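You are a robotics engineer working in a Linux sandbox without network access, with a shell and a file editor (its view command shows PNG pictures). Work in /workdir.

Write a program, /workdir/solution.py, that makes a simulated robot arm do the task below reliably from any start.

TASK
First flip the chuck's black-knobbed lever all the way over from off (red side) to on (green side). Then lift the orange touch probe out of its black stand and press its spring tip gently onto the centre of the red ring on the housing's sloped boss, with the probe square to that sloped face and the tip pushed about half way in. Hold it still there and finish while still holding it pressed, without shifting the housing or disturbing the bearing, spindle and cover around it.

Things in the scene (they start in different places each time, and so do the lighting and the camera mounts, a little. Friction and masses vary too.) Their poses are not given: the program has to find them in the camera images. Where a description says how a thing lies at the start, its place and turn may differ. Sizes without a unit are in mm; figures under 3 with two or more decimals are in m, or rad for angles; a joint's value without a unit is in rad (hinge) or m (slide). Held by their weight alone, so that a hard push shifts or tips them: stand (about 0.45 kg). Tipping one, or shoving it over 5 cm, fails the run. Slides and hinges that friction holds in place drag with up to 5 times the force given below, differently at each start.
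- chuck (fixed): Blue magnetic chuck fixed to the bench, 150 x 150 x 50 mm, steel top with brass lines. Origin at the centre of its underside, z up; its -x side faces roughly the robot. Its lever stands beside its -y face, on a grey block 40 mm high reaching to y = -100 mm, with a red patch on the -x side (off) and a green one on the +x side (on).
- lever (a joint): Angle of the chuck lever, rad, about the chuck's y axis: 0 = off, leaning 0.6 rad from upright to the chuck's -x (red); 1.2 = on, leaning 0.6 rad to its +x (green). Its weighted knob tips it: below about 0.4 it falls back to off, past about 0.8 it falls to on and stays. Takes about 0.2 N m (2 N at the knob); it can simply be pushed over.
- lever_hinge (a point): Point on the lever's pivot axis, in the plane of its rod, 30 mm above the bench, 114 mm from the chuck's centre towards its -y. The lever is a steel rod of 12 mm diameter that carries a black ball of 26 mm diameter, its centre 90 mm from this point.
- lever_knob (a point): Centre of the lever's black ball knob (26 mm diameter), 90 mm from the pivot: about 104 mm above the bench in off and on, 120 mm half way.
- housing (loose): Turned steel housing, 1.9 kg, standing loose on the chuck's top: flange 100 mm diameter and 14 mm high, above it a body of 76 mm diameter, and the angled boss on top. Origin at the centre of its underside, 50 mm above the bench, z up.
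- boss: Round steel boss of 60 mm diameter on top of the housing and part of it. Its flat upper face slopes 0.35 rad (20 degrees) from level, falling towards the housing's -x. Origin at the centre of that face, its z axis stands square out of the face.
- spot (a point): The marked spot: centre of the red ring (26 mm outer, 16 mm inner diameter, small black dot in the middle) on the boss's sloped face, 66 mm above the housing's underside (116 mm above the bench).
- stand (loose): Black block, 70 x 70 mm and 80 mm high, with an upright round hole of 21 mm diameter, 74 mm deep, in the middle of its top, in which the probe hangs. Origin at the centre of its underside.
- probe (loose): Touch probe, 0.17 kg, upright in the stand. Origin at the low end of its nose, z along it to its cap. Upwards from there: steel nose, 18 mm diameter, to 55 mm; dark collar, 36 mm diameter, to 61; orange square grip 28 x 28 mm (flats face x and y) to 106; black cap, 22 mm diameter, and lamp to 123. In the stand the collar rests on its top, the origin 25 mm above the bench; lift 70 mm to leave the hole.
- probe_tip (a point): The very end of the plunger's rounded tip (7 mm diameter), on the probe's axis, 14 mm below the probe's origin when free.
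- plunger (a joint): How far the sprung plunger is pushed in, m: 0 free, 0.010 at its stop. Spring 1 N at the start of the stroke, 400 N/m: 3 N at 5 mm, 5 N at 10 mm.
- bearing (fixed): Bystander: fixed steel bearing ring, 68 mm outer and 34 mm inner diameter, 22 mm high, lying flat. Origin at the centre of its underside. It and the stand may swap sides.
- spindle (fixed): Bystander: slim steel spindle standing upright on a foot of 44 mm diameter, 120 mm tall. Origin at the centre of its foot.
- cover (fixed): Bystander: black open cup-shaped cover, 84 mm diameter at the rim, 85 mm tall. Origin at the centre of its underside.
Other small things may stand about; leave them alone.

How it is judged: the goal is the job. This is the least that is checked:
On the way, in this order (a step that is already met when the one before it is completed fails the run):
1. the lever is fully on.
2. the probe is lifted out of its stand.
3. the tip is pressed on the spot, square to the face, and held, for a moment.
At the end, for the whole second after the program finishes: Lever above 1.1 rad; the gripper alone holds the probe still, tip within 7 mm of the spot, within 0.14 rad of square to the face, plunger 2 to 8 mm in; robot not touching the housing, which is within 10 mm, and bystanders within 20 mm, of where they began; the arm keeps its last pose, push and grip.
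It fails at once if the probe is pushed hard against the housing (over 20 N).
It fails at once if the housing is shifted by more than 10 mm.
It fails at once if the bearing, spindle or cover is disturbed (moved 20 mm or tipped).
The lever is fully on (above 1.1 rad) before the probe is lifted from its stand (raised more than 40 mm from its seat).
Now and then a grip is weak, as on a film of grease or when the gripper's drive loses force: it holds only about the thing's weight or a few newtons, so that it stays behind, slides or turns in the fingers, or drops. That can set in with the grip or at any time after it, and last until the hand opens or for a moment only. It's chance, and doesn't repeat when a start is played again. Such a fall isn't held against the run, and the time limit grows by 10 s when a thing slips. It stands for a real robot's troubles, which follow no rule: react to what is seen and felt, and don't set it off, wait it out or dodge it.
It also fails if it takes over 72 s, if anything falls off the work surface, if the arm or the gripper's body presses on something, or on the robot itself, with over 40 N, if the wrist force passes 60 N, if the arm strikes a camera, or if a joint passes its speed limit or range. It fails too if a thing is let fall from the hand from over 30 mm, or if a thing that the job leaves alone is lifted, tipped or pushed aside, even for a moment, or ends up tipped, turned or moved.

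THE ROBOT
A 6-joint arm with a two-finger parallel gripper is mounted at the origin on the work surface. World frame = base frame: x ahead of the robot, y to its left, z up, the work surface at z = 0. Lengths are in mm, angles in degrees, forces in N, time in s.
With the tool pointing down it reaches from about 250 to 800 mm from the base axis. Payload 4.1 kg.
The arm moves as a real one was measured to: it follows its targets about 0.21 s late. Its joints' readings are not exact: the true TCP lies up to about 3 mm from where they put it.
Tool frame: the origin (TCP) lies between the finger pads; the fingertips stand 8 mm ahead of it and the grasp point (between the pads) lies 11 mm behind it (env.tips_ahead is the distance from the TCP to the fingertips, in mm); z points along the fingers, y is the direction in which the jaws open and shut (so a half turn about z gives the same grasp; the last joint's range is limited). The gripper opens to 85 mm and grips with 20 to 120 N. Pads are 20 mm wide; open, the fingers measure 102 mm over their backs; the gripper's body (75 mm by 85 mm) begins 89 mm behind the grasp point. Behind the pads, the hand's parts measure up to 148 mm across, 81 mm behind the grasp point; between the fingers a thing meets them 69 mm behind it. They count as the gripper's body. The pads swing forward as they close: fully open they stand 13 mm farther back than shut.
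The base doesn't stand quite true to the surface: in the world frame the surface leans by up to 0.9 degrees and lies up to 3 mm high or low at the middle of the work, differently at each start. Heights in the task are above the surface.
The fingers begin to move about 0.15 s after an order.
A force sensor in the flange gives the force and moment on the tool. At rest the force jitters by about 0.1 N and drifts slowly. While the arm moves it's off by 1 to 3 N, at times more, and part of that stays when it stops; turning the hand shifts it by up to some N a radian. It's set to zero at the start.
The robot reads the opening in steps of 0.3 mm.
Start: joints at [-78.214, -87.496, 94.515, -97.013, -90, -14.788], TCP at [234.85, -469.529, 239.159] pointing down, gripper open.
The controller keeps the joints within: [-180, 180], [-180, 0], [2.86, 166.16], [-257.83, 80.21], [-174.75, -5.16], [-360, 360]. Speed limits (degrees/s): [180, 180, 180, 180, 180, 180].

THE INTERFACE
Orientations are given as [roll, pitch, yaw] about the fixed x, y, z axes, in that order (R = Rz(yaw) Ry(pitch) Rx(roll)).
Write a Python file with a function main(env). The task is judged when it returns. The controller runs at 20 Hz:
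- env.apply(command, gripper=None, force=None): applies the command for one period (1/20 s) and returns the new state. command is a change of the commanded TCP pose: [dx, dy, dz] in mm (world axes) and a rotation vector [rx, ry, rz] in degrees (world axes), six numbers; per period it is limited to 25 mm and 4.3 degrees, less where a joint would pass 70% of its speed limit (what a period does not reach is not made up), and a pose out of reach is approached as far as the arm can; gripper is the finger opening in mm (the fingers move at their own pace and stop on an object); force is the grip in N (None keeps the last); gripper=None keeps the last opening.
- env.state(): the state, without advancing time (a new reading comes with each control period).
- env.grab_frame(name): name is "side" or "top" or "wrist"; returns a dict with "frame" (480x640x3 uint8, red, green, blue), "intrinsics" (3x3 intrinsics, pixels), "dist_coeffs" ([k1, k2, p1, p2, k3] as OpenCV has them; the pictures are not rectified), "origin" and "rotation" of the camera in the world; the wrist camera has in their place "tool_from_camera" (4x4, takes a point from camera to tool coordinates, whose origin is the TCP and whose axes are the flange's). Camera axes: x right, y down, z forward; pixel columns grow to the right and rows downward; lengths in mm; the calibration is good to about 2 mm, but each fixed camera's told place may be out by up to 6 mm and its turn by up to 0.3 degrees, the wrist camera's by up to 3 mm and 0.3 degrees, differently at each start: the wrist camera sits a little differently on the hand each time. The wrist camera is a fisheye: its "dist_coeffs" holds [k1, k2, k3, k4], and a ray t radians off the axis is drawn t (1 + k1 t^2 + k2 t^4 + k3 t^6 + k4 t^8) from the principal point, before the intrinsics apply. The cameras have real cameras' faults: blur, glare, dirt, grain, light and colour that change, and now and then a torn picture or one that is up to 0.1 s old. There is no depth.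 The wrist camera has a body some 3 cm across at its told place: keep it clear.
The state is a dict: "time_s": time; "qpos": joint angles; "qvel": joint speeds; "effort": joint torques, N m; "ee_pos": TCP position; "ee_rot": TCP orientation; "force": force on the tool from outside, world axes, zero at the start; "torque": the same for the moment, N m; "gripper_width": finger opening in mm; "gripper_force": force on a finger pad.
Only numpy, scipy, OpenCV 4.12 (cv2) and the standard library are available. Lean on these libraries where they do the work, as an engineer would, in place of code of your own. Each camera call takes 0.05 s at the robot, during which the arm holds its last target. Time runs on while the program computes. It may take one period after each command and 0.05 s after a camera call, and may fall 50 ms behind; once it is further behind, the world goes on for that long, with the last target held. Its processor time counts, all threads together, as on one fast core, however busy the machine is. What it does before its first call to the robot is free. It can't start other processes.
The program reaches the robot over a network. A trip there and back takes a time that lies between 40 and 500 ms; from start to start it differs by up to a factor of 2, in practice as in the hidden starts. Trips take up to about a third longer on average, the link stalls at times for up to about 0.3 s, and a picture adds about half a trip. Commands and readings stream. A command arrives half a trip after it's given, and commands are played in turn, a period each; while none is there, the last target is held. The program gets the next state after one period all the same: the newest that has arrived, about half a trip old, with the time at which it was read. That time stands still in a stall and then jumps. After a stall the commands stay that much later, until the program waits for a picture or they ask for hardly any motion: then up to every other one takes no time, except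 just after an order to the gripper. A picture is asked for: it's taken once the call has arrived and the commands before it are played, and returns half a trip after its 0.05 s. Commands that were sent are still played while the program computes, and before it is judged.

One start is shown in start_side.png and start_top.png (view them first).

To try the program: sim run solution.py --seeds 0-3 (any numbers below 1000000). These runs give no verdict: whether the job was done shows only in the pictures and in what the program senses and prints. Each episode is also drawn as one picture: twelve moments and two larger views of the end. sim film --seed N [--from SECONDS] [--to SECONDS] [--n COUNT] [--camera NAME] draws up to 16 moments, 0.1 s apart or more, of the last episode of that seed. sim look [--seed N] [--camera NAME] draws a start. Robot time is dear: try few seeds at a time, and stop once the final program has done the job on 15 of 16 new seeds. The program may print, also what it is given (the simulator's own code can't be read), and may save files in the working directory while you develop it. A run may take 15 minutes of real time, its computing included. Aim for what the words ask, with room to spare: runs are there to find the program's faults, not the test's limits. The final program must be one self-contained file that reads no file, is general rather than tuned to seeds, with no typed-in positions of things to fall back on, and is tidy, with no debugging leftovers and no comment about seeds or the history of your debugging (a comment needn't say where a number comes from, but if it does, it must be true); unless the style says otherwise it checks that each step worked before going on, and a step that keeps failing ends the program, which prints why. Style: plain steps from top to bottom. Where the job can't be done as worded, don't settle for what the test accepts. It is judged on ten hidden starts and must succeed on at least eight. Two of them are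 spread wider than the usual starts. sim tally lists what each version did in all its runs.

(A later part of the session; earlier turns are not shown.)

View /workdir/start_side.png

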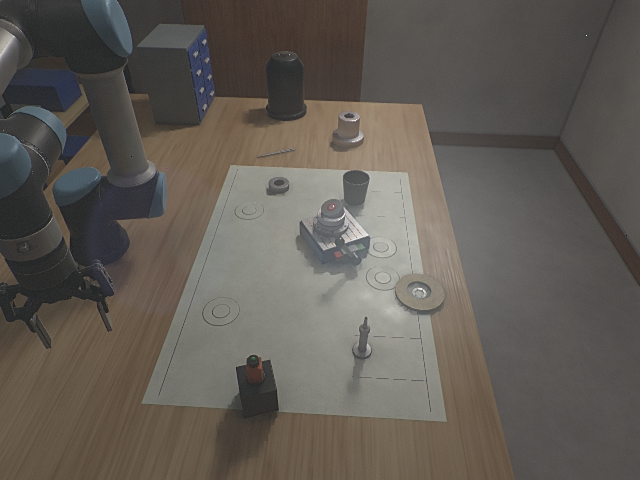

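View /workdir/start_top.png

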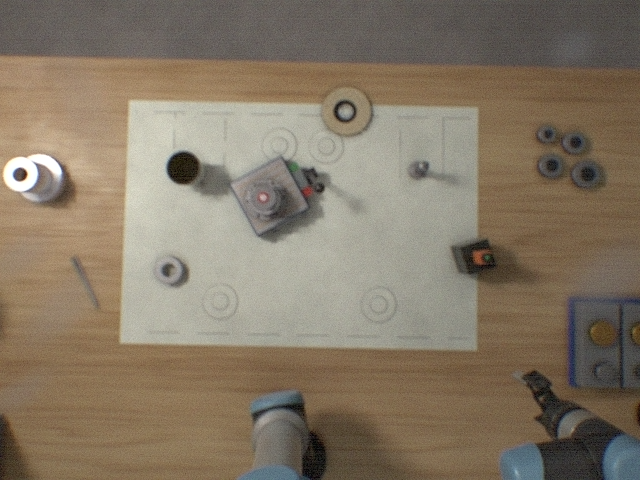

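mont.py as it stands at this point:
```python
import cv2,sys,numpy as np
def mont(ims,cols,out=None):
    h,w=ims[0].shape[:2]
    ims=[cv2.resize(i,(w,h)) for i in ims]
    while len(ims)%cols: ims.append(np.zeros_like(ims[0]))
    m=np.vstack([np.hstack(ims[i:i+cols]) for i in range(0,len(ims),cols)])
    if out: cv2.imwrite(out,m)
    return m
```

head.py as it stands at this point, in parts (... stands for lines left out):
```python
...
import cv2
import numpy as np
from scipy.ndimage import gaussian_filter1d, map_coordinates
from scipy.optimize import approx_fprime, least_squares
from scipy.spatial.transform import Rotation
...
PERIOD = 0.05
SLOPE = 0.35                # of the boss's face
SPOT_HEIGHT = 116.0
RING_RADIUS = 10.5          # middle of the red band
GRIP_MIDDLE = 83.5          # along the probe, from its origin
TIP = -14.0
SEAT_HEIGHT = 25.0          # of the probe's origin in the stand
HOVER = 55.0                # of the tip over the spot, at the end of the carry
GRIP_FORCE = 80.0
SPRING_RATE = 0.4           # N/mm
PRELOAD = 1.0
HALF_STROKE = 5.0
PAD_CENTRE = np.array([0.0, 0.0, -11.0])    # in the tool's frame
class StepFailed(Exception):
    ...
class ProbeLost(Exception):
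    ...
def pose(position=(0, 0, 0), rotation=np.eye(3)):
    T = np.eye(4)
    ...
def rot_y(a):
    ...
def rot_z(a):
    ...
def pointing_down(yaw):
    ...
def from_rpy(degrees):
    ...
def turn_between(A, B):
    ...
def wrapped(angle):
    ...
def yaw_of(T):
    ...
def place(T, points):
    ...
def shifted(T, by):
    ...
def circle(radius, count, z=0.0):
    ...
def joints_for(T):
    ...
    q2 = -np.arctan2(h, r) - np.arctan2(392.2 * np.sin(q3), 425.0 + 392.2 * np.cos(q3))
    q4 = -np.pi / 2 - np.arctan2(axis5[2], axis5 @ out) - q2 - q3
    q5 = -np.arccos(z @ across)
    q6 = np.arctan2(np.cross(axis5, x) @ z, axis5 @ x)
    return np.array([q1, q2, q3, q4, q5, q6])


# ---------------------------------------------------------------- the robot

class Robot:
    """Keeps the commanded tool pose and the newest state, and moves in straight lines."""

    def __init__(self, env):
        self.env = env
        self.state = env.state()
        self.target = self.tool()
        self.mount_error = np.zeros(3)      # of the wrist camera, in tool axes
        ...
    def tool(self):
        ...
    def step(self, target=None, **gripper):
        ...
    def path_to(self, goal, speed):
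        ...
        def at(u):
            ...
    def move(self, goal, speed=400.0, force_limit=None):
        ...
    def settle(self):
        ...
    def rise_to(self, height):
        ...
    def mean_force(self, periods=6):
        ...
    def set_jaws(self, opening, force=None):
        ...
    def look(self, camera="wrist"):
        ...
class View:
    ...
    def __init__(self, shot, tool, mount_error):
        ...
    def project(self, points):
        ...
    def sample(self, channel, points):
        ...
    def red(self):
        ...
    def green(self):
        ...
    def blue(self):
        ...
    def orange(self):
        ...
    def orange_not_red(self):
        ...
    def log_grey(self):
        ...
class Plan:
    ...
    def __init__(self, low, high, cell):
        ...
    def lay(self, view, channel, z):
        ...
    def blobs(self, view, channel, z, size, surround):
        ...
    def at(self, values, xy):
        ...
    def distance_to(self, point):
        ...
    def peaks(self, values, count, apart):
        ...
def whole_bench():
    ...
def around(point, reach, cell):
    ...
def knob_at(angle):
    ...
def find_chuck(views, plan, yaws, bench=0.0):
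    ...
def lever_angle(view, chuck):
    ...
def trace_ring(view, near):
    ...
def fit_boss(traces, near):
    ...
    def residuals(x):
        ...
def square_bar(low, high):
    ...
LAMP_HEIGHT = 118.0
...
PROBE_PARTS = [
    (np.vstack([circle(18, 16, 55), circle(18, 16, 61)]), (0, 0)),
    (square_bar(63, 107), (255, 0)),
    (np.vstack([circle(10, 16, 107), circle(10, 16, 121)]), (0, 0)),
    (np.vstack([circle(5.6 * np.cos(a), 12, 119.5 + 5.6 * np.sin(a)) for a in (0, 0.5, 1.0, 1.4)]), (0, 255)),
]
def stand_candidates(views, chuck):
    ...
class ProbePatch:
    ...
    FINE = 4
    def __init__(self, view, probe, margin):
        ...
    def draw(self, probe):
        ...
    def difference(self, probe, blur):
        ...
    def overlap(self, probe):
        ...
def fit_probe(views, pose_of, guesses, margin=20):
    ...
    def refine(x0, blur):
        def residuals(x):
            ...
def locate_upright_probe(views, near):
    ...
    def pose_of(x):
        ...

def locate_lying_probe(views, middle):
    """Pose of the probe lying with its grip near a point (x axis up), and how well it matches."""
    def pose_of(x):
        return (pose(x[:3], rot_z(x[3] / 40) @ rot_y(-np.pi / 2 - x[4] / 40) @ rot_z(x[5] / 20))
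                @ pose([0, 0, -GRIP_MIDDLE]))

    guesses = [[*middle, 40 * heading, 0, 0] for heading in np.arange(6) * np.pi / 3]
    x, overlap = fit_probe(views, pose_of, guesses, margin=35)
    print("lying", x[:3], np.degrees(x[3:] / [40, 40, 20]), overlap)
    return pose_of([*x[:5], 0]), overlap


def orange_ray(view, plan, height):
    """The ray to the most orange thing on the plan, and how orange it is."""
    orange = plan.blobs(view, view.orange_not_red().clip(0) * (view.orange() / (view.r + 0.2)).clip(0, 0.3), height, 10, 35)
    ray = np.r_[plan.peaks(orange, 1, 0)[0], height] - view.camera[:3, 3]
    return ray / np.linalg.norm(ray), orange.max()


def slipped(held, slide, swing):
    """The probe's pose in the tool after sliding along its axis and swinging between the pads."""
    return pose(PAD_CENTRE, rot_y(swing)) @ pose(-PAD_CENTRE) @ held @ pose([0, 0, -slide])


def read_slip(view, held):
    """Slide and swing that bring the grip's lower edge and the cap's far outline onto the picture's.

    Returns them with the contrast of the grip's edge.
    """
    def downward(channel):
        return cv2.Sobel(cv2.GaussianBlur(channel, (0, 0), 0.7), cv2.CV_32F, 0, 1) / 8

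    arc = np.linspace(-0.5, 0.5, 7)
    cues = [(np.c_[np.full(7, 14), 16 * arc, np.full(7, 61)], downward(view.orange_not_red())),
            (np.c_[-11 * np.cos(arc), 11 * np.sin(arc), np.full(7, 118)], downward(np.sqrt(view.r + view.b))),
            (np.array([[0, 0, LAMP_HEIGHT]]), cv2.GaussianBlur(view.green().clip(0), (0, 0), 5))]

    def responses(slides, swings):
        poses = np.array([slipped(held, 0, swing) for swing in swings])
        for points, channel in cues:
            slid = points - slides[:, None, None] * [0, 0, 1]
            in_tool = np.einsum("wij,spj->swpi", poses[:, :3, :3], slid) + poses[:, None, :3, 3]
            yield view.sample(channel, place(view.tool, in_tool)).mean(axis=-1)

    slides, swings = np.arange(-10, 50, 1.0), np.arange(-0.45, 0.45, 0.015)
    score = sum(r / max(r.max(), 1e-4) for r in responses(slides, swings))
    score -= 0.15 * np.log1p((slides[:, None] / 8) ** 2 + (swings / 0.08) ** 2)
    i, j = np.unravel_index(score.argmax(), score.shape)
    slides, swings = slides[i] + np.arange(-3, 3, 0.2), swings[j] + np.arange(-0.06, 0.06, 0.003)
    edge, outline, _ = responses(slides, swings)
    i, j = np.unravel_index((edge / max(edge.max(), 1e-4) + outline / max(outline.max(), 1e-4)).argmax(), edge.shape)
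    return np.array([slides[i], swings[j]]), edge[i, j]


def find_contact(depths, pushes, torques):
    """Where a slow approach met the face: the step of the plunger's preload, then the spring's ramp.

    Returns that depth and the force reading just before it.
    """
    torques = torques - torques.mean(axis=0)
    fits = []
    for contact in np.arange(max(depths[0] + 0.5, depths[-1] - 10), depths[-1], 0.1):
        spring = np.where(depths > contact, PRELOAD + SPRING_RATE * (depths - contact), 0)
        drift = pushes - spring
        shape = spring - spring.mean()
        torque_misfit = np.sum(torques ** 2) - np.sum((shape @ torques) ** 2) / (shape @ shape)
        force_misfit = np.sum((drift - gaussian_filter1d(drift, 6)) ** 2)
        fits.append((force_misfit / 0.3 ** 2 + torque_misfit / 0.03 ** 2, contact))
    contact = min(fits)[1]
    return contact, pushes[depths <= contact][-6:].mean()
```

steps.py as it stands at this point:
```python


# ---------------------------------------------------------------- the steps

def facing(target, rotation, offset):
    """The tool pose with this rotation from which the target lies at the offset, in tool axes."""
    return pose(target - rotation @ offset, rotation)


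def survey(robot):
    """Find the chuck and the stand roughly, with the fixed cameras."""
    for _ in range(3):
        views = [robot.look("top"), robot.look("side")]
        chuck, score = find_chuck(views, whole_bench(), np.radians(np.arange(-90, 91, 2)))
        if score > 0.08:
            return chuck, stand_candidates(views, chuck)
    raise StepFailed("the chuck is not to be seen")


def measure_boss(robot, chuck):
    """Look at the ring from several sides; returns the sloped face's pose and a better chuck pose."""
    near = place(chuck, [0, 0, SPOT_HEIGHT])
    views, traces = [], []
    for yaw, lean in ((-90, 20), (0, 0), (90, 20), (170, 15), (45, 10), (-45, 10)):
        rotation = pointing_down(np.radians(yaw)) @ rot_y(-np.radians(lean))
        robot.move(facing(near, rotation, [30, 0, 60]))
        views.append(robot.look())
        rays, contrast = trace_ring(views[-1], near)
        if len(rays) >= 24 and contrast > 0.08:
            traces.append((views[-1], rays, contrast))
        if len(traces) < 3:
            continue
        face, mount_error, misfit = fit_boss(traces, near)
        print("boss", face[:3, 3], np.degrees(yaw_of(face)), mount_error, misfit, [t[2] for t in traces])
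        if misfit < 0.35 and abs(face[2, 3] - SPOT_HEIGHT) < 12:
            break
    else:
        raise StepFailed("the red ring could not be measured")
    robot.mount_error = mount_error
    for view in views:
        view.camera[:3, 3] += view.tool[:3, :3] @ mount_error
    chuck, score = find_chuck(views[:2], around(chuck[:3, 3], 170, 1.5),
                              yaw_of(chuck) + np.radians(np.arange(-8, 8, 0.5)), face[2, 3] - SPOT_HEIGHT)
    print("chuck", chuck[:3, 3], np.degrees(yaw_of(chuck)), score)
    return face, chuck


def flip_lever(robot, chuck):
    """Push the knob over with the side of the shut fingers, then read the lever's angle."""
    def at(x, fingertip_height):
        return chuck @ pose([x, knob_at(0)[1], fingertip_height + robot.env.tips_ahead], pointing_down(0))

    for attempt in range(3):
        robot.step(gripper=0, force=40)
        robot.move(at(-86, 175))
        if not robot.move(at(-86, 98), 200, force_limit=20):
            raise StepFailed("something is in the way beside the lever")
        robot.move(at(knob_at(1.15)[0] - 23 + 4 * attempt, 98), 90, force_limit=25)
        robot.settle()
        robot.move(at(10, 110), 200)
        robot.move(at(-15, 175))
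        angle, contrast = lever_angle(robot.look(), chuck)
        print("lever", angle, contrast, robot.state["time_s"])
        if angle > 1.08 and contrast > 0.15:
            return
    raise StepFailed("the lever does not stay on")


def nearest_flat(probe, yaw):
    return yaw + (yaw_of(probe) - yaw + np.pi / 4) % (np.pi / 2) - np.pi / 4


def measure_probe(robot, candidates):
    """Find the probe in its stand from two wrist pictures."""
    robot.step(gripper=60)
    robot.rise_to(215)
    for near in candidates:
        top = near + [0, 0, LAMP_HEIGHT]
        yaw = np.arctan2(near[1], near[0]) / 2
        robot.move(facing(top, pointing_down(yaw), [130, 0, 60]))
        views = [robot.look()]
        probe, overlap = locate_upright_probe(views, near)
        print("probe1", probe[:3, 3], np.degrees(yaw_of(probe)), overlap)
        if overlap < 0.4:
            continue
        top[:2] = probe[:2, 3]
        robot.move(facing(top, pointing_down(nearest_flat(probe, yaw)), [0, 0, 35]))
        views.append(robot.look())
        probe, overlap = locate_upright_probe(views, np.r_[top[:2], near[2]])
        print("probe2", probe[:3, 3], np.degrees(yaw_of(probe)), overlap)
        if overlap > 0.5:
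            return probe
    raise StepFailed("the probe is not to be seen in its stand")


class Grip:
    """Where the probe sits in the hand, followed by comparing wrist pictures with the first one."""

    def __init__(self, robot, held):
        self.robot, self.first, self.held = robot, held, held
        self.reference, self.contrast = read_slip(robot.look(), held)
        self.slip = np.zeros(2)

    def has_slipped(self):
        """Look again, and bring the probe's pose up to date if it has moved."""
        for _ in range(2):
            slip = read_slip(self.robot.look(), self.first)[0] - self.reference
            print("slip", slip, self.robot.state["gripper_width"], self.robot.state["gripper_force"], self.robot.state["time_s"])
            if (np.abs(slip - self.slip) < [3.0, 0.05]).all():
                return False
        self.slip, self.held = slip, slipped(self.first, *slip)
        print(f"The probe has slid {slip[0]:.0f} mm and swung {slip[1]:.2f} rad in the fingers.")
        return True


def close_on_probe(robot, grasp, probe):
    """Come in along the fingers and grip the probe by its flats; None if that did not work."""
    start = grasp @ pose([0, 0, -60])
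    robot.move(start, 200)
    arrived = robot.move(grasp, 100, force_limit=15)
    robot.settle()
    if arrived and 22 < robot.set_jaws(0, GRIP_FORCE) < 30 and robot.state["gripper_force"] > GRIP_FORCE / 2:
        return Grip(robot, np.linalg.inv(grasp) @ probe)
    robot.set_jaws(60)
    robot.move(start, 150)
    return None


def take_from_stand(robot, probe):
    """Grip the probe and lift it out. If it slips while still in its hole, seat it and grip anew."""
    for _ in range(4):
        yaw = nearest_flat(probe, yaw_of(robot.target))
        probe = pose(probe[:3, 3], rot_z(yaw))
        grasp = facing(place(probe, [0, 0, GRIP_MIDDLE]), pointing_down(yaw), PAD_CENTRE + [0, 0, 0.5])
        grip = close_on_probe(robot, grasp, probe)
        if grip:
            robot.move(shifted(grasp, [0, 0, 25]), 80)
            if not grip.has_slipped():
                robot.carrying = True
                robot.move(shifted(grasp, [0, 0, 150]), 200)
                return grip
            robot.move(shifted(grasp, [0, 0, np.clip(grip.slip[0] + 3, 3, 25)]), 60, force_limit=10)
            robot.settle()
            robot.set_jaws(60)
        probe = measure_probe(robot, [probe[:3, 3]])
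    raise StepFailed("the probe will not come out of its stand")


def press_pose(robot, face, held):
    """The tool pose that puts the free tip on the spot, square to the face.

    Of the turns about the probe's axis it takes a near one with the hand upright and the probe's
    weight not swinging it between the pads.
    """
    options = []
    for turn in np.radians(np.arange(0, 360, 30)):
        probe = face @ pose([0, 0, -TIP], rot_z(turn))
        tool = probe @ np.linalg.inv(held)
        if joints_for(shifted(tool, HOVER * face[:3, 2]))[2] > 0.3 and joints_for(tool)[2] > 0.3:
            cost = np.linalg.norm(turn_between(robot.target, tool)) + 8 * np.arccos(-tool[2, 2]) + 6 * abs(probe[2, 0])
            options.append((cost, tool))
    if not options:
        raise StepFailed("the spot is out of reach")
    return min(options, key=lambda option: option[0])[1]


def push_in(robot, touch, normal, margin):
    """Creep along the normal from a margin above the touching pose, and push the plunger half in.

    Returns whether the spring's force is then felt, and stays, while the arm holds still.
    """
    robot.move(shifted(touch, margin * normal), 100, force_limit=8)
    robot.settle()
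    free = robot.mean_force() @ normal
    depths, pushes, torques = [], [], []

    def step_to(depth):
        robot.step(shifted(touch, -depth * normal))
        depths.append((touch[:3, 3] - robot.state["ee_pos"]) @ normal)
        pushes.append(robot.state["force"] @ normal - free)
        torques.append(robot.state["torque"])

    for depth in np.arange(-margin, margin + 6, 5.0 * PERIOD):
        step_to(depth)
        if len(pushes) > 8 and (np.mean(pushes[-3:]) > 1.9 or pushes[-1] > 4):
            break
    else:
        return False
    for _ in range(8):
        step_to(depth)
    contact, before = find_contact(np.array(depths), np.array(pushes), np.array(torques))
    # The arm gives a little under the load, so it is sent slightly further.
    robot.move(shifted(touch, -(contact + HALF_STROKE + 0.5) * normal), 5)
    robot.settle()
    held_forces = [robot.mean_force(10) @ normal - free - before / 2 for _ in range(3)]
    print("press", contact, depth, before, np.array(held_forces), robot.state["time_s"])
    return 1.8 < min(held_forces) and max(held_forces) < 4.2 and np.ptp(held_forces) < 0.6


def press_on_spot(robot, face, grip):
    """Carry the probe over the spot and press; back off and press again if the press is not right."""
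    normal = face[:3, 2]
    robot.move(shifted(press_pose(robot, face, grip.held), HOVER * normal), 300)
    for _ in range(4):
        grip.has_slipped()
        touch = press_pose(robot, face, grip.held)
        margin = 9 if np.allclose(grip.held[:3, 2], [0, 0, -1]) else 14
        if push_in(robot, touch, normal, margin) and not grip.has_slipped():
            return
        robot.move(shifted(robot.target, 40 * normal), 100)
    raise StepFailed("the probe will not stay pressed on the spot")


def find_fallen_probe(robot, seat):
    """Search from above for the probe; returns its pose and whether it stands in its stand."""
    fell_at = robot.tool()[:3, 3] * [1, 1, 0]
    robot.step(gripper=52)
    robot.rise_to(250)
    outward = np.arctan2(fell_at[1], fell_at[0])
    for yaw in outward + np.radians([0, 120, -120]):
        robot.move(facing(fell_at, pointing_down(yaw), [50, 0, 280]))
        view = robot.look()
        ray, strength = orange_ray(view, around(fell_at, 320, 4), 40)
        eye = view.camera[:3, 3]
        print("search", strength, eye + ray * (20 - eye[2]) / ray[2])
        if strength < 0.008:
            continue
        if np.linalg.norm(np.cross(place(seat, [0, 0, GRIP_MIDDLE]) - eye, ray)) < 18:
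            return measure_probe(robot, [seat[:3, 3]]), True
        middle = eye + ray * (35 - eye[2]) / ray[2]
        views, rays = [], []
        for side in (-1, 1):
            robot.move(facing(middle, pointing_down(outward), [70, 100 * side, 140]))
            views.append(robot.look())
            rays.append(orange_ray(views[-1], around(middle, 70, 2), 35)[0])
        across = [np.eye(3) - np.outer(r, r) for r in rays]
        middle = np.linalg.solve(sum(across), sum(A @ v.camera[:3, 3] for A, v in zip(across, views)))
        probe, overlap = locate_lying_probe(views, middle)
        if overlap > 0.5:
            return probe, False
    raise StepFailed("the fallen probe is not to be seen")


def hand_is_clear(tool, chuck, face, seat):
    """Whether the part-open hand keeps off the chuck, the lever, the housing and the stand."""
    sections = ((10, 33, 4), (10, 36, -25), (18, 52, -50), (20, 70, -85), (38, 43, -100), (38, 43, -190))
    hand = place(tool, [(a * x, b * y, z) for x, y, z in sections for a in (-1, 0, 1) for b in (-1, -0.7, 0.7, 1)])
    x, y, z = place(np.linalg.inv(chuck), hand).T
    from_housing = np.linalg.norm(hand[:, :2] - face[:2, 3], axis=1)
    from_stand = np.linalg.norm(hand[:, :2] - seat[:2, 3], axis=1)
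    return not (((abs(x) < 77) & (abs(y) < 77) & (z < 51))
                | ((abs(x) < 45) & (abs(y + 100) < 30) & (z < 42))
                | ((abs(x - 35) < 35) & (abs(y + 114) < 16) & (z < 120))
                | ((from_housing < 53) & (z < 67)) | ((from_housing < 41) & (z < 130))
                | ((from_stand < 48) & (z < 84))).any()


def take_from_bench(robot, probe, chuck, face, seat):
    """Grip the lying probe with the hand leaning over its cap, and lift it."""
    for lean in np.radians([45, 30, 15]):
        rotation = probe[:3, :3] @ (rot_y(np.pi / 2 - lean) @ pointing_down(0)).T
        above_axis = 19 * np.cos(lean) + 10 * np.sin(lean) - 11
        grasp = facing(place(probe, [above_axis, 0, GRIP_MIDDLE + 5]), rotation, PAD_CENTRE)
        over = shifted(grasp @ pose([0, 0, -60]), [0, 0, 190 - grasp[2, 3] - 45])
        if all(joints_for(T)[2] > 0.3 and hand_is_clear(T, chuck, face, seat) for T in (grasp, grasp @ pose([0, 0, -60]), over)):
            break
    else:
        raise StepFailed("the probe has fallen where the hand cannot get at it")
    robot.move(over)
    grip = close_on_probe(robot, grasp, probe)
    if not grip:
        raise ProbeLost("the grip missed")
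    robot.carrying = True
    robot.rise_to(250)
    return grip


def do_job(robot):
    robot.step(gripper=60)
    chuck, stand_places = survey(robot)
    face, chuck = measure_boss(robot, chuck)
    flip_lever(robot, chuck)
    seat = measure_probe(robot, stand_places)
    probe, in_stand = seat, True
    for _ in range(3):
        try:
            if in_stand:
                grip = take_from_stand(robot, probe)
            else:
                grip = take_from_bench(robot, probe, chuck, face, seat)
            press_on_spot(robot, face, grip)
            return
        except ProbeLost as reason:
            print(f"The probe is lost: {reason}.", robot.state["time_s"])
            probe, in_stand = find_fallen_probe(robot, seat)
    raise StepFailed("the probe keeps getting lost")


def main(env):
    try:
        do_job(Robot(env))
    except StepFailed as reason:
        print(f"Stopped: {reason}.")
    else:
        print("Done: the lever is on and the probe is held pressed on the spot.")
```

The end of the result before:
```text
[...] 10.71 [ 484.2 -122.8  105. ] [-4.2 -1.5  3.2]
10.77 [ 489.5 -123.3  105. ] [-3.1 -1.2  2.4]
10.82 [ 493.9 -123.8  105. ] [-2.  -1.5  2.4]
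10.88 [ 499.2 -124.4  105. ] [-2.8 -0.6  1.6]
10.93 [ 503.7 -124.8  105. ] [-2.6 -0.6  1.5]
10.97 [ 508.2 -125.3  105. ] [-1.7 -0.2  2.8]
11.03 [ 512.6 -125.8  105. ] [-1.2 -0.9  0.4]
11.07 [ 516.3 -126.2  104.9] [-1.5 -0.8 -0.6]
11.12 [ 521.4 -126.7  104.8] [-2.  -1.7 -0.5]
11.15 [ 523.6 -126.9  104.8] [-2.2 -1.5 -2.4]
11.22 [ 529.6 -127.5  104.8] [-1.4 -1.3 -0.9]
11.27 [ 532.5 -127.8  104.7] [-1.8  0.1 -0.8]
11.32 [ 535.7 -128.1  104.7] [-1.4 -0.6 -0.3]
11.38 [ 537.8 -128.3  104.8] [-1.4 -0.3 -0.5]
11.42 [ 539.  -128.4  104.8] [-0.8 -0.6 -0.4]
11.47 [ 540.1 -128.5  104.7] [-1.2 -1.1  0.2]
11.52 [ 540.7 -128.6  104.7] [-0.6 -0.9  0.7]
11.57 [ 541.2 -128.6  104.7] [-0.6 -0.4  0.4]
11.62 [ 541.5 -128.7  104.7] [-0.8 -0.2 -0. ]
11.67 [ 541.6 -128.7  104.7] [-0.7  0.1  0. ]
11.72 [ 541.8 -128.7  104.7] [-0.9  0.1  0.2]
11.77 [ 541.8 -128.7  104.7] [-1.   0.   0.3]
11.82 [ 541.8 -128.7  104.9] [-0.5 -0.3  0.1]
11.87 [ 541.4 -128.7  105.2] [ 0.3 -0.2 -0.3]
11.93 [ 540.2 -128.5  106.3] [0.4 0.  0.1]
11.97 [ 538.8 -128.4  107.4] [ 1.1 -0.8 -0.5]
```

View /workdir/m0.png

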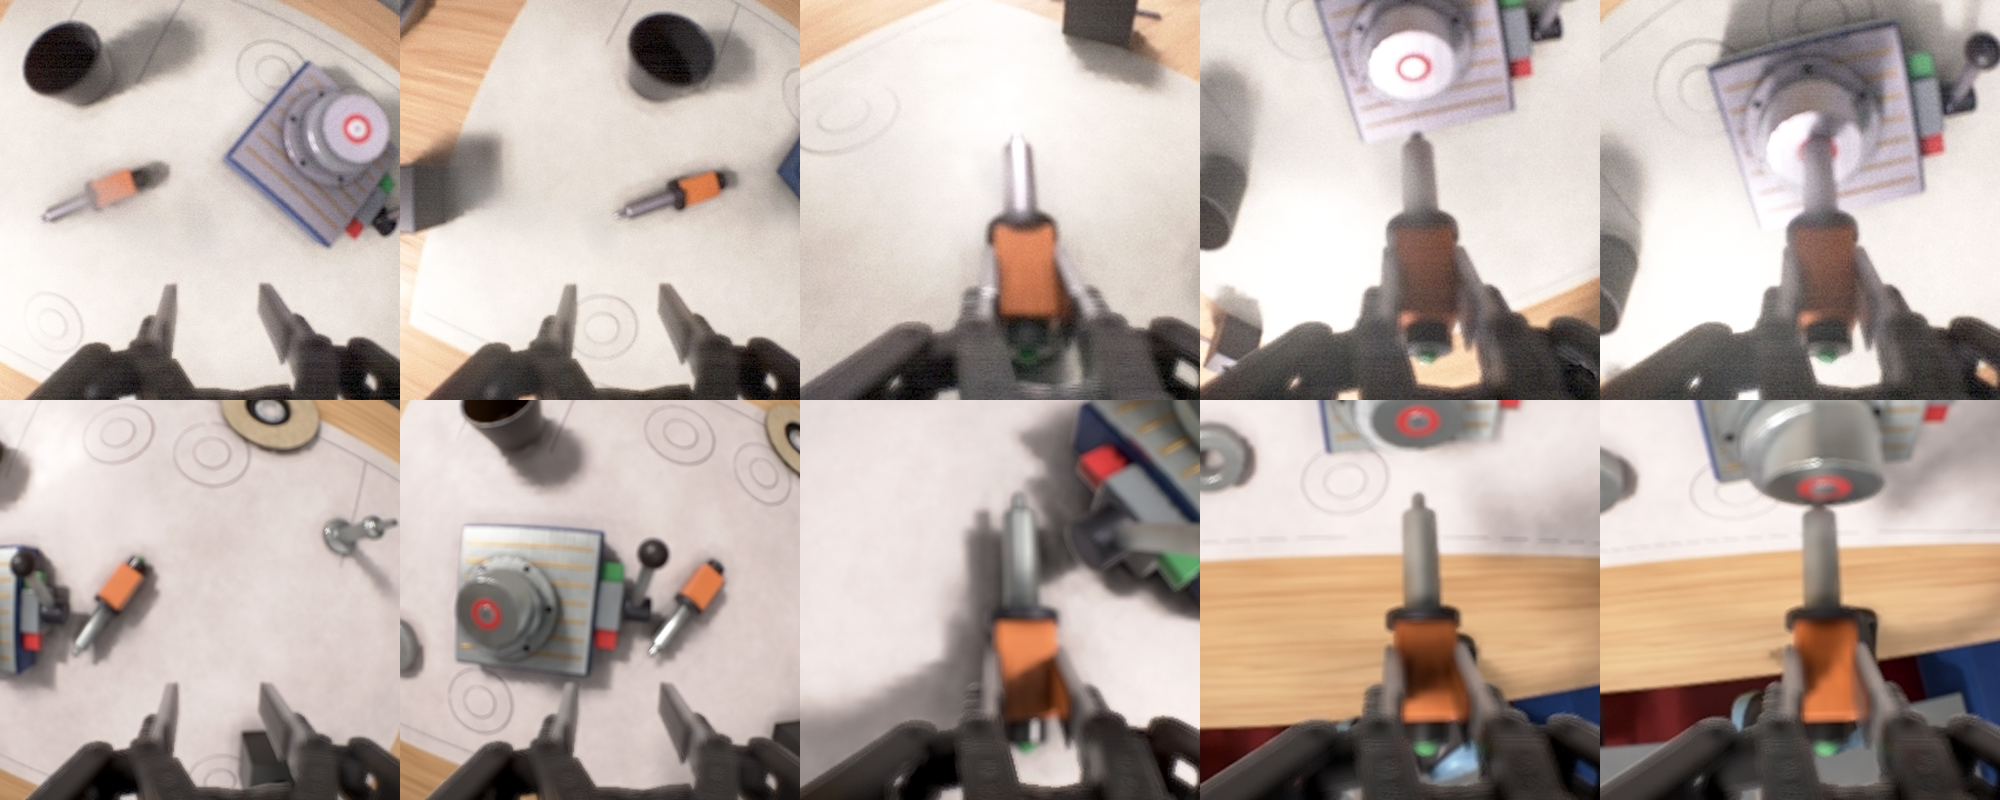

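```bash
cd /workdir; python3 - <<'E'
s=open('head.py').read()
s=s.replace('''

# ---------------------------------------------------------------- the robot
''','''

def within_reach(T):
    """Whether the arm can take the tool pose without being stretched out or folded onto itself."""
    q = joints_for(T)
    wrist = T[:3, 3] - 300.0 * T[:3, 2]
    return 0.2 < q[2] < 2.45 and -4.3 < q[3] < 1.2 and -2.85 < q[4] < -0.3 and np.hypot(*wrist[:2]) > 240


# ---------------------------------------------------------------- the robot
''')
a=s.index("    guesses = [[*middle"); b=s.index("def orange_ray")
s=s[:a]+'''    def nose_contrast(x):
        along = np.c_[np.zeros((10, 2)), np.linspace(0, 45, 10)]
        total = 0
        for view in views:
            grey = view.log_grey()
            lines = np.array([view.sample(grey, place(pose_of(x), along + [0, y, 0])) for y in range(-14, 15, 2)])
            total += np.median(lines, axis=1).std()
        return total

    x, _ = fit_probe(views, pose_of, [[*middle, 40 * heading, 0, 0] for heading in np.arange(4) * np.pi / 4], 35)
    # The grip looks the same both ways round: the nose tells which end is which.
    x = max(([*x[:3], x[3] + 40 * turn, 40 * REST_TILT, 0] for turn in (0, np.pi)), key=nose_contrast)
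    print("nose", nose_contrast(x), nose_contrast(np.add(x, [0, 0, 0, 40 * np.pi, 0, 0])))
    x, overlap = fit_probe(views, pose_of, [x])
    print("lying", x[:3], np.degrees(x[3:] / [40, 40, 20]), overlap)
    if abs(x[4] / 40 - REST_TILT) < 0.14:
        x[4] = 40 * REST_TILT
    return pose_of([*x[:5], 0]), overlap


'''+s[b:]
s=s.replace("HOVER =","REST_TILT = 0.09            # of the probe lying on its collar and the end of its grip\nHOVER =")
a=s.index("def read_slip"); b=s.index("def find_contact")
s=s[:a]+'''def held_straight(held):
    return held[2, 2] < -0.99


def read_slip(view, held):
    """Slide and swing that bring the grip's lower edge and the cap's far outline onto the picture's.

    A probe held at a slant swings along the line of sight, so only its slide can be read.
    """
    def downward(channel):
        return cv2.Sobel(cv2.GaussianBlur(channel, (0, 0), 0.7), cv2.CV_32F, 0, 1)

    def match(cues, slides, swings):
        poses = np.array([view.tool @ slipped(held, 0, swing) for swing in swings])
        score = 0
        for points, channel in cues:
            slid = points - slides[:, None, None] * [0, 0, 1]
            world = np.einsum("wij,spj->swpi", poses[:, :3, :3], slid) + poses[:, None, :3, 3]
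            response = view.sample(channel, world).mean(axis=-1)
            score = score + response / max(response.max(), 1e-4)
        score -= 0.15 * np.log1p((slides[:, None] / 8) ** 2 + (swings / 0.08) ** 2) * (len(slides) > 40)
        i, j = np.unravel_index(score.argmax(), score.shape)
        return np.array([slides[i], swings[j]])

    arc = np.linspace(-0.5, 0.5, 7)
    edge = np.c_[np.full(7, 14), 16 * arc, np.full(7, 61)], downward(view.orange_not_red())
    outline = np.c_[-11 * np.cos(arc), 11 * np.sin(arc), np.full(7, 118)], downward(np.sqrt(view.r + view.b))
    lamp = np.array([[0, 0, LAMP_HEIGHT]]), cv2.GaussianBlur(view.green().clip(0), (0, 0), 5)
    if not held_straight(held):
        return match([edge], np.arange(-20, 25, 0.5), np.zeros(1))
    slide, swing = match([edge, outline, lamp], np.arange(-10, 50, 1.0), np.arange(-0.45, 0.45, 0.015))
    return match([edge, outline], slide + np.arange(-3, 3, 0.2), swing + np.arange(-0.06, 0.06, 0.003))


'''+s[b:]
s=s.replace("def match(cues, slides, swings):","def match(cues, slides, swings, caution):").replace("score -= 0.15 * np.log1p((slides[:, None] / 8) ** 2 + (swings / 0.08) ** 2) * (len(slides) > 40)","score -= caution * np.log1p((slides[:, None] / 8) ** 2 + (swings / 0.08) ** 2)")
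s=s.replace("np.zeros(1))","np.zeros(1), 0.15)").replace("0.45, 0.015))","0.45, 0.015), 0.15)").replace("0.06, 0.003))","0.06, 0.003), 0)")
open('head.py','w').write(s)
s=open('steps.py').read()
s=s.replace("self.reference, self.contrast = read_slip","self.reference = read_slip").replace("self.first)[0] - self","self.first) - self")
s=s.replace("joints_for(shifted(tool, HOVER * face[:3, 2]))[2] > 0.3 and joints_for(tool)[2] > 0.3","within_reach(tool) and within_reach(shifted(tool, HOVER * face[:3, 2]))")
s=s.replace("joints_for(T)[2] > 0.3 and","within_reach(T) and").replace("[45, 30, 15]","[45, 30, 15, 0, -15]").replace("19 * np.cos(lean) + 10 * np.sin(lean) - 11","19 * np.cos(lean) + 10 * abs(np.sin(lean)) - 11")
s=s.replace("9 if np.allclose(grip.held[:3, 2], [0, 0, -1]) else 14","10 if held_straight(grip.held) and not grip.slip.any() else 14")
s=s.replace("98), 90, force_limit=25","98), 70, force_limit=25")
open('steps.py','w').write(s)
E
cat head.py steps.py harness.py inject.py > devi.py; sim run devi.py --seeds 13-15
```

```text
seed 13: ran (34.18 s, 0.64 s of it while the program computed)
  peaks (forces smoothed over 0.04 s; joint_speed as a share of its limit): {'wrist_N': 9.94, 'joint_speed': 0.38}
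  printed:
    boss [514.55 179.61 117.06] -18.3330066285823 [-0.66 -1.97  0.13] 0.12826891221596856 [np.float32(0.39795113), np.float32(0.4417832), np.float32(0.44216862)]
    chuck [525.68 167.44   1.06] 11.0 0.42277417
    lever 1.2299999999999993 1.0137382 14.7833
    probe1 [ 443.93 -242.3    28.72] 8.708766578363232 0.79829824
    probe2 [ 444.27 -242.45   27.72] 7.758422261306991 0.7921246
    slip [0. 0.] 24.779000000000003 78.52512455656324 23.5917
    INJECT 25.775 [ 451.64 -130.3   250.72] 110
    The probe is lost: the fingers have shut on nothing. 26.6833
    search 0.055753626 [536.84   0.74  20.  ]
    nose 0.45696554 0.0102213705
    lying [533.54   3.05  20.18] [160.8    6.76   1.29] 0.868413
    Stopped: the probe has fallen where the hand cannot get at it.
    data/r_5448797.pkl
seed 14: ran (53.18 s, 0.62 s of it while the program computed)
  peaks (forces smoothed over 0.04 s; joint_speed as a share of its limit): {'wrist_N': 9.22, 'joint_speed': 0.57}
  printed:
    boss [557.17 -60.29 114.52] -82.64458348144821 [ 0.61 -0.55 -0.07] 0.07416666761327578 [np.float32(0.35479248), np.float32(0.45338544), np.float32(0.5199456)]
    chuck [553.45 -59.66  -1.48] 18.5 0.40829423
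    lever 1.2199999999999993 0.9299801 13.325
    probe1 [ 458.75 -262.04   28.97] -26.251713171460892 0.76462275
    probe2 [ 459.06 -262.63   26.21] 61.41951902695856 0.75207263
    slip [-0.  0.] 25.128 78.08573643895215 20.925
    INJECT 22.65 [ 469.66 -234.29  248.57] 30
    The probe is lost: the fingers have shut on nothing. 23.3667
    search 0.007782312 [262.21 274.43  20.  ]
    search 0.06015755 [343.95  43.8   20.  ]
    nose 0.5114783 0.008717092
    lying [341.71  48.73  14.08] [115.06   6.81   1.77] 0.88757026
    slip [0. 0.] 23.732000000000003 79.39112681344568 43.1333
    press 2.130818963188462 6.0 -0.10512158386583352 [3.24 3.08 3.09] 51.525
    slip [-0.5  0. ] 23.732000000000003 79.53504488699082 51.825
    Done: the lever is on and the probe is held pressed on the spot.
    data/r_5219115.pkl
seed 15: ran (56.7 s, 0.61 s of it while the program computed)
  peaks (forces smoothed over 0.04 s; joint_speed as a share of its limit): {'wrist_N': 7.91, 'joint_speed': 0.49}
  printed:
    boss [510.52  20.23 112.32] 164.91581168435172 [-0.07  2.51 -0.23] 0.07651813299555311 [np.float32(0.39288396), np.float32(0.4154973), np.float32(0.33376783)]
    chuck [511.3   17.24  -3.68] -19.5 0.323525
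    lever 1.1599999999999993 0.7991967 18.45
    probe1 [ 415.45 -357.13   32.42] 13.317203797792864 0.66745067
    probe2 [ 417.88 -358.34   21.2 ] 14.483254017543285 0.63398814
    slip [1.   0.02] 24.779000000000003 78.81914332509041 26.8583
    INJECT 28.8667 [ 446.88 -284.67  244.24] 70
    The probe is lost: the fingers have shut on nothing. 29.6667
    search 0.059364688 [ 354.31 -199.41   20.  ]
    nose 0.39584047 0.052441947
    lying [ 356.01 -197.72   12.72] [177.21   8.89  -1.77] 0.7224304
    slip [-1.5  0. ] 23.383000000000003 79.13572030967771 46.725
    press -0.48982726192095605 5.75 -0.44657396419195455 [2.52 2.44 2.52] 54.9667
    slip [-1.5  0. ] 23.383000000000003 79.27223427964236 55.325
    Done: the lever is on and the probe is held pressed on the spot.
    data/r_5035101.pkl
seed 13 drawn, picture: /workdir/pics/film_23_13.png
seed 14 drawn, picture: /workdir/pics/film_23_14.png
seed 15 drawn, picture: /workdir/pics/film_23_15.png
3 run
```

```bash
cd /workdir; python3 - <<'E'
import pickle; from mont import *
A=[]
def crop(l,y0,x0,n): return cv2.resize(l[2]['frame'][y0:y0+n,x0:x0+n,::-1],(400,400),interpolation=cv2.INTER_CUBIC)
w=[l for l in pickle.load(open('data/r_5035101.pkl','rb'))[0] if l[1]=='wrist']
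A+=[crop(l,130,250,150) for l in w[:4]]+[crop(w[-1],130,250,150)]
A+=[crop(l,0,100,440) for l in w[-6:-3]]
w=[l for l in pickle.load(open('data/r_5219115.pkl','rb'))[0] if l[1]=='wrist']
A+=[crop(w[-1],130,250,150)]
w=[l for l in pickle.load(open('data/r_5448797.pkl','rb'))[0] if l[1]=='wrist']
A+=[crop(w[-2],20,170,300)]
mont(A,5,'m0.png')
E
```

View /workdir/m0.png

View /workdir/pics/film_23_15.png

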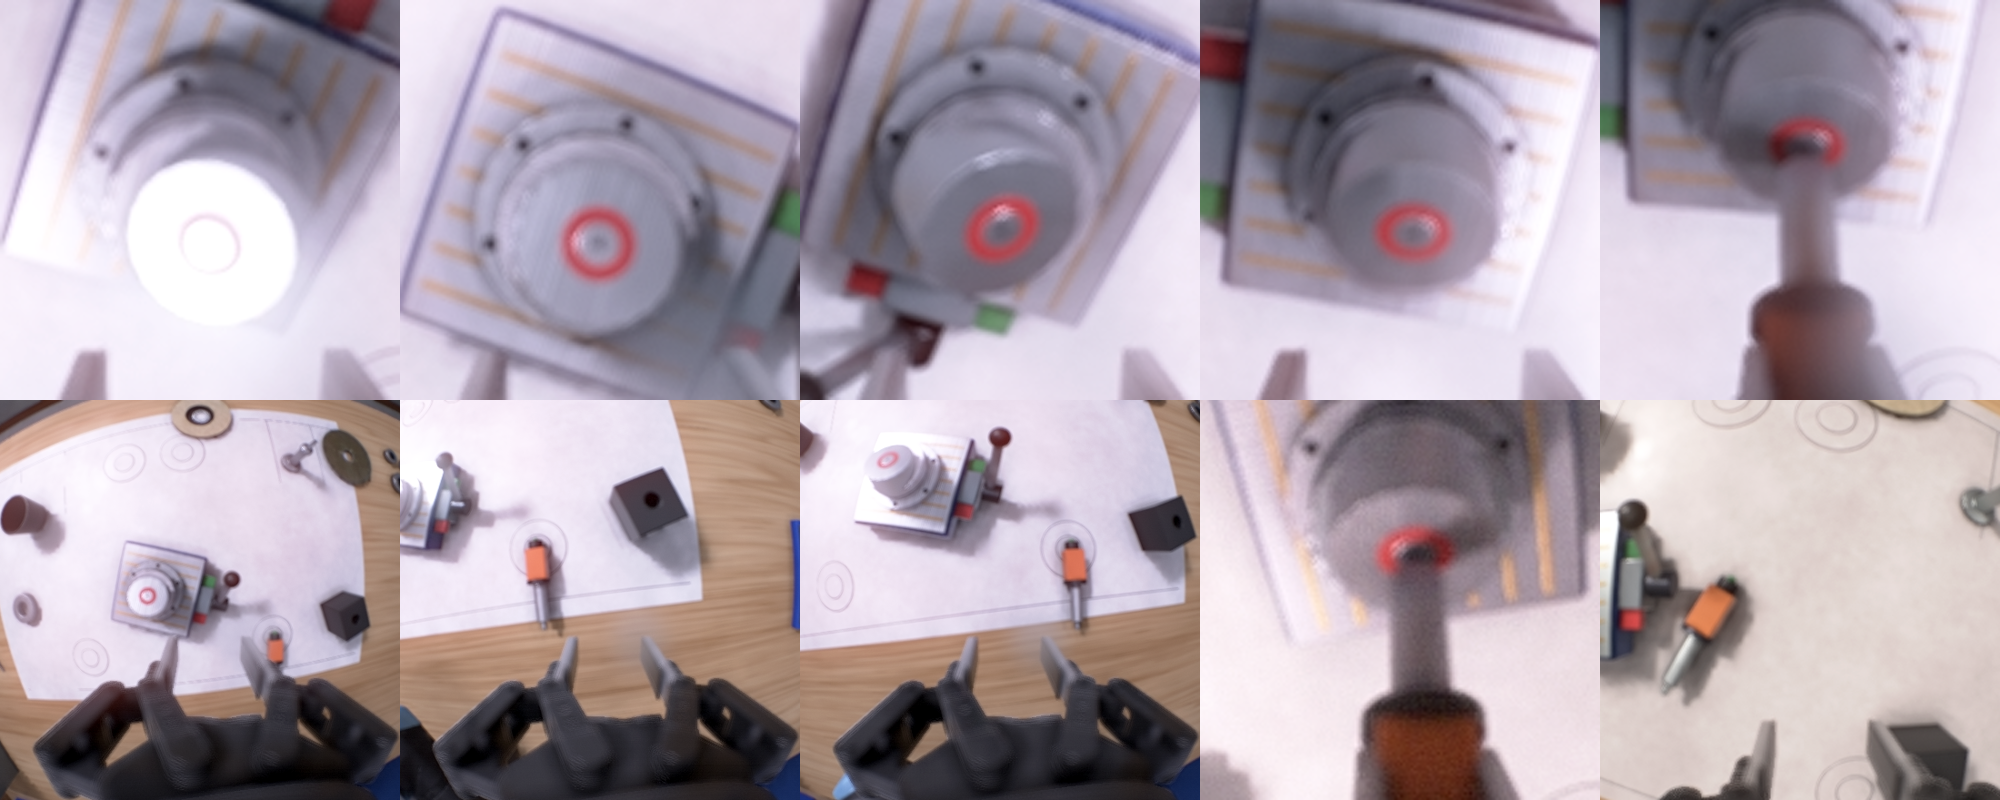

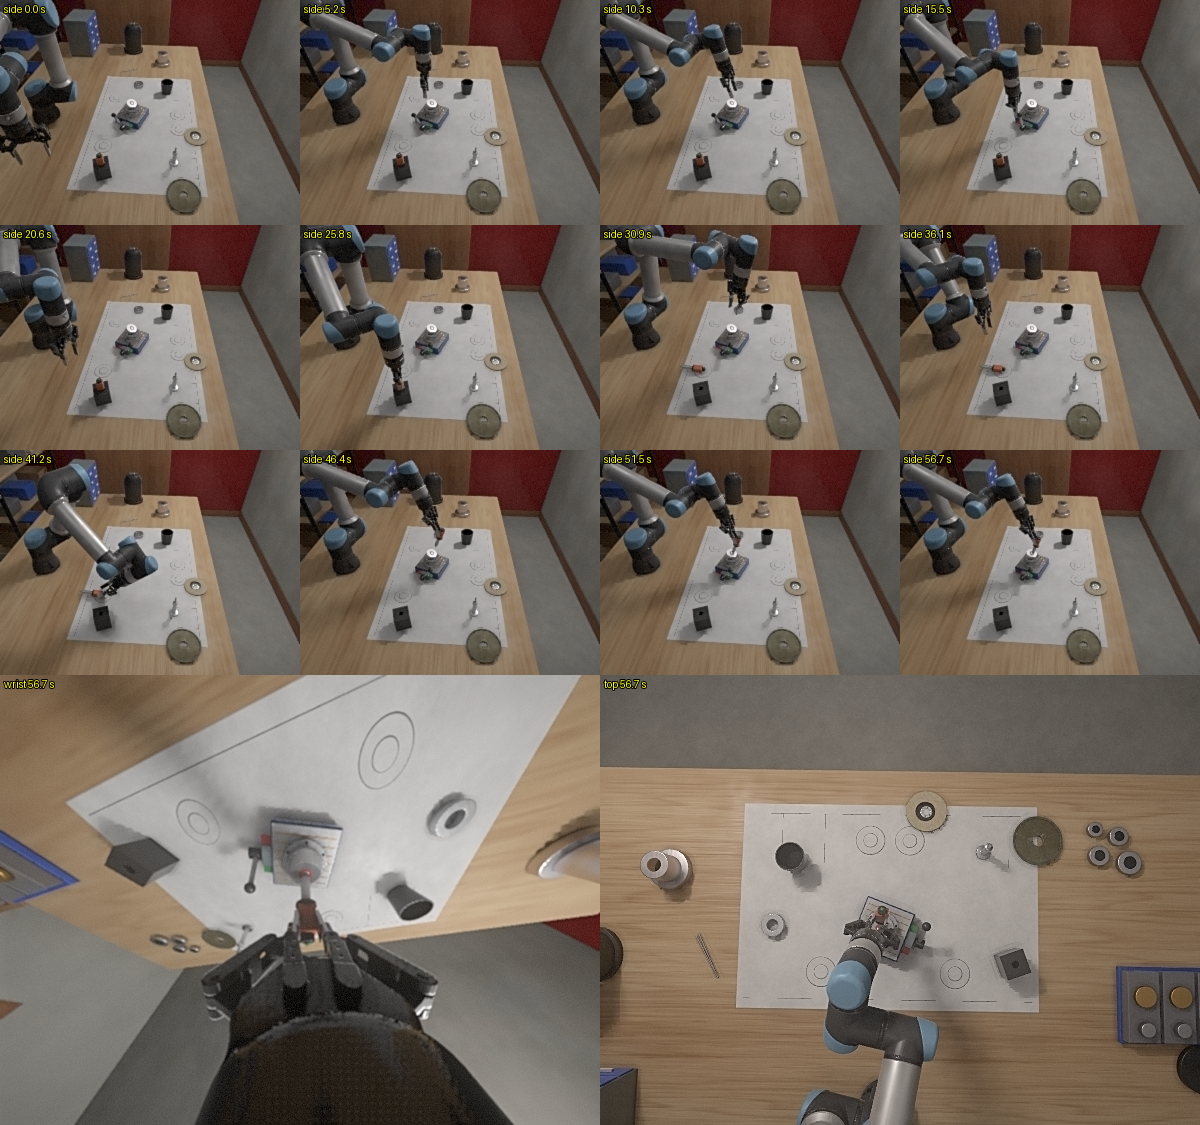

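```bash
cd /workdir; cat > t5.py <<'E'
import pickle,glob,time; from mont import mont; from head import *; import head
np.set_printoptions(precision=2,suppress=True,linewidth=170)
def V(l,m=np.zeros(3)): return View(l[2],pose(l[3]['ee_pos'],from_rpy(l[3]['ee_rot'])),m)
H=pose([0,0,-10.5],pointing_down(0))@pose([0,0,-GRIP_MIDDLE]); ALL={}
for f in sorted(glob.glob('data/r_*')):
    fr,st=pickle.load(open(f,'rb')); vs=[V(l) for l in fr[:2]]
    c,s=find_chuck(vs,whole_bench(),np.radians(np.arange(-90,91,2))); near=place(c,[0,0,116])
    W=[l for l in fr if l[1]=='wrist']; B=[V(l) for l in W[:4] if l[3]['gripper_width']>50 and np.linalg.norm(l[3]['ee_pos']-near)<90]
    tr=[(v,*trace_ring(v,near)) for v in B]; tr=[t for t in tr if len(t[1])>=24 and t[2]>.08]
    face,m,e=fit_boss(tr,near)
    P=face[:3,3]-[0,0,52]+circle(44,360); tot=0
    for v in B:
        g=v.log_grey(); tot=tot+v.sample(cv2.GaussianBlur(g,(0,0),3)-cv2.GaussianBlur(g,(0,0),1),P-v.tool[:3,:3]@m).clip(0)
    y=np.degrees(yaw_of(face)); print(f,round(s,2),'yaw',round(y),'err',round((y-tot.reshape(6,60).sum(0).argmax()+30)%60-30,1),end=' ')
    G=[l for l in W if 24.5<l[3]['gripper_width']<26]
    if not G: print(); continue
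    vs=[V(l,m) for l in G]
    for name,fn in (('cur',lambda s:np.minimum(s.r-s.g,2.5*(s.g-s.b))),('rb',lambda s:s.r-s.b),('r',lambda s:s.r+0),('rrb',lambda s:2*s.r-s.b),('rg',lambda s:s.r-s.g)):
        View.orange_not_red=fn
        x=np.array([read_slip(v,H) for v in vs]); d=x[1:]-x[0]; ce=np.c_[.6*d[:,0]-33*d[:,1],.29*d[:,0]+24*d[:,1]]
        ALL.setdefault(name,[]).extend(ce)
        if name=='cur': print(ce.T.ravel())
for k,v in ALL.items(): v=np.array(v); print(k,v.mean(0),v.std(0),np.abs(v).max(0))
E
OMP_NUM_THREADS=1 python3 t5.py
```

```text
data/r_4875115.pkl 0.28 yaw -10 err 0.5 [0.12 0.68 0.12 0.12 0.06 0.09 0.06 0.06]
data/r_4990329.pkl 0.27 yaw -67 err -4.0 [ 0.    0.12 -0.07  0.    0.06  0.92]
data/r_5035101.pkl 0.35 yaw 165 err 2.9 [-0.09  0.79]
data/r_5050508.pkl 0.33 yaw -8 err -2.6 [-0.43 -0.99 -0.99  0.75  0.72  0.72]
data/r_5066773.pkl 0.28 yaw -30 err -3.9 [0. 0. 0. 0. 0. 0.]
data/r_5075745.pkl 0.34 yaw -21 err -0.8 [-0.19  0.02 -0.04  0.87  0.13  0.46]
data/r_5097992.pkl 0.39 yaw -28 err -1.3 [ 0.   -0.22 -0.25  0.    0.01 -0.84]
data/r_5117578.pkl 0.27 yaw -42 err -3.0 [-0.08 -0.73 -0.95  0.2   0.97  0.98]
data/r_5152279.pkl 0.28 yaw 2 err -0.4 [ 0.31  0.31  0.19 -0.81 -0.81 -0.87]
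data/r_5219115.pkl 0.33 yaw -83 err -1.6 [-0.1   0.07]
data/r_5226741.pkl 0.26 yaw 17 err -1.8 [-0.07  0.68  0.15  0.92  0.81  0.91]
data/r_5380355.pkl 0.28 yaw 22 err -4.8 [ 0.15 -0.41  0.44  0.91  0.88 -0.03]
data/r_5448797.pkl 0.34 yaw -18 err -4.3 [-0.1   0.07]
data/r_5493270.pkl 0.28 yaw -86 err -1.5 [-0.07  0.15  0.15  0.92  0.91  0.91]
data/r_5500935.pkl 0.37 yaw -30 err -6.1 [0.27 1.69]
cur [-0.05  0.36] [0.38 0.59] [0.99 1.69]
rb [-0.04  0.41] [0.35 0.46] [0.97 0.94]
r [ 0.04 -0.36] [0.31 0.6 ] [0.8  1.65]
rrb [-0.    0.11] [0.33 0.45] [0.87 0.92]
rg [0.01 0.07] [0.34 0.56] [0.97 0.94]
```

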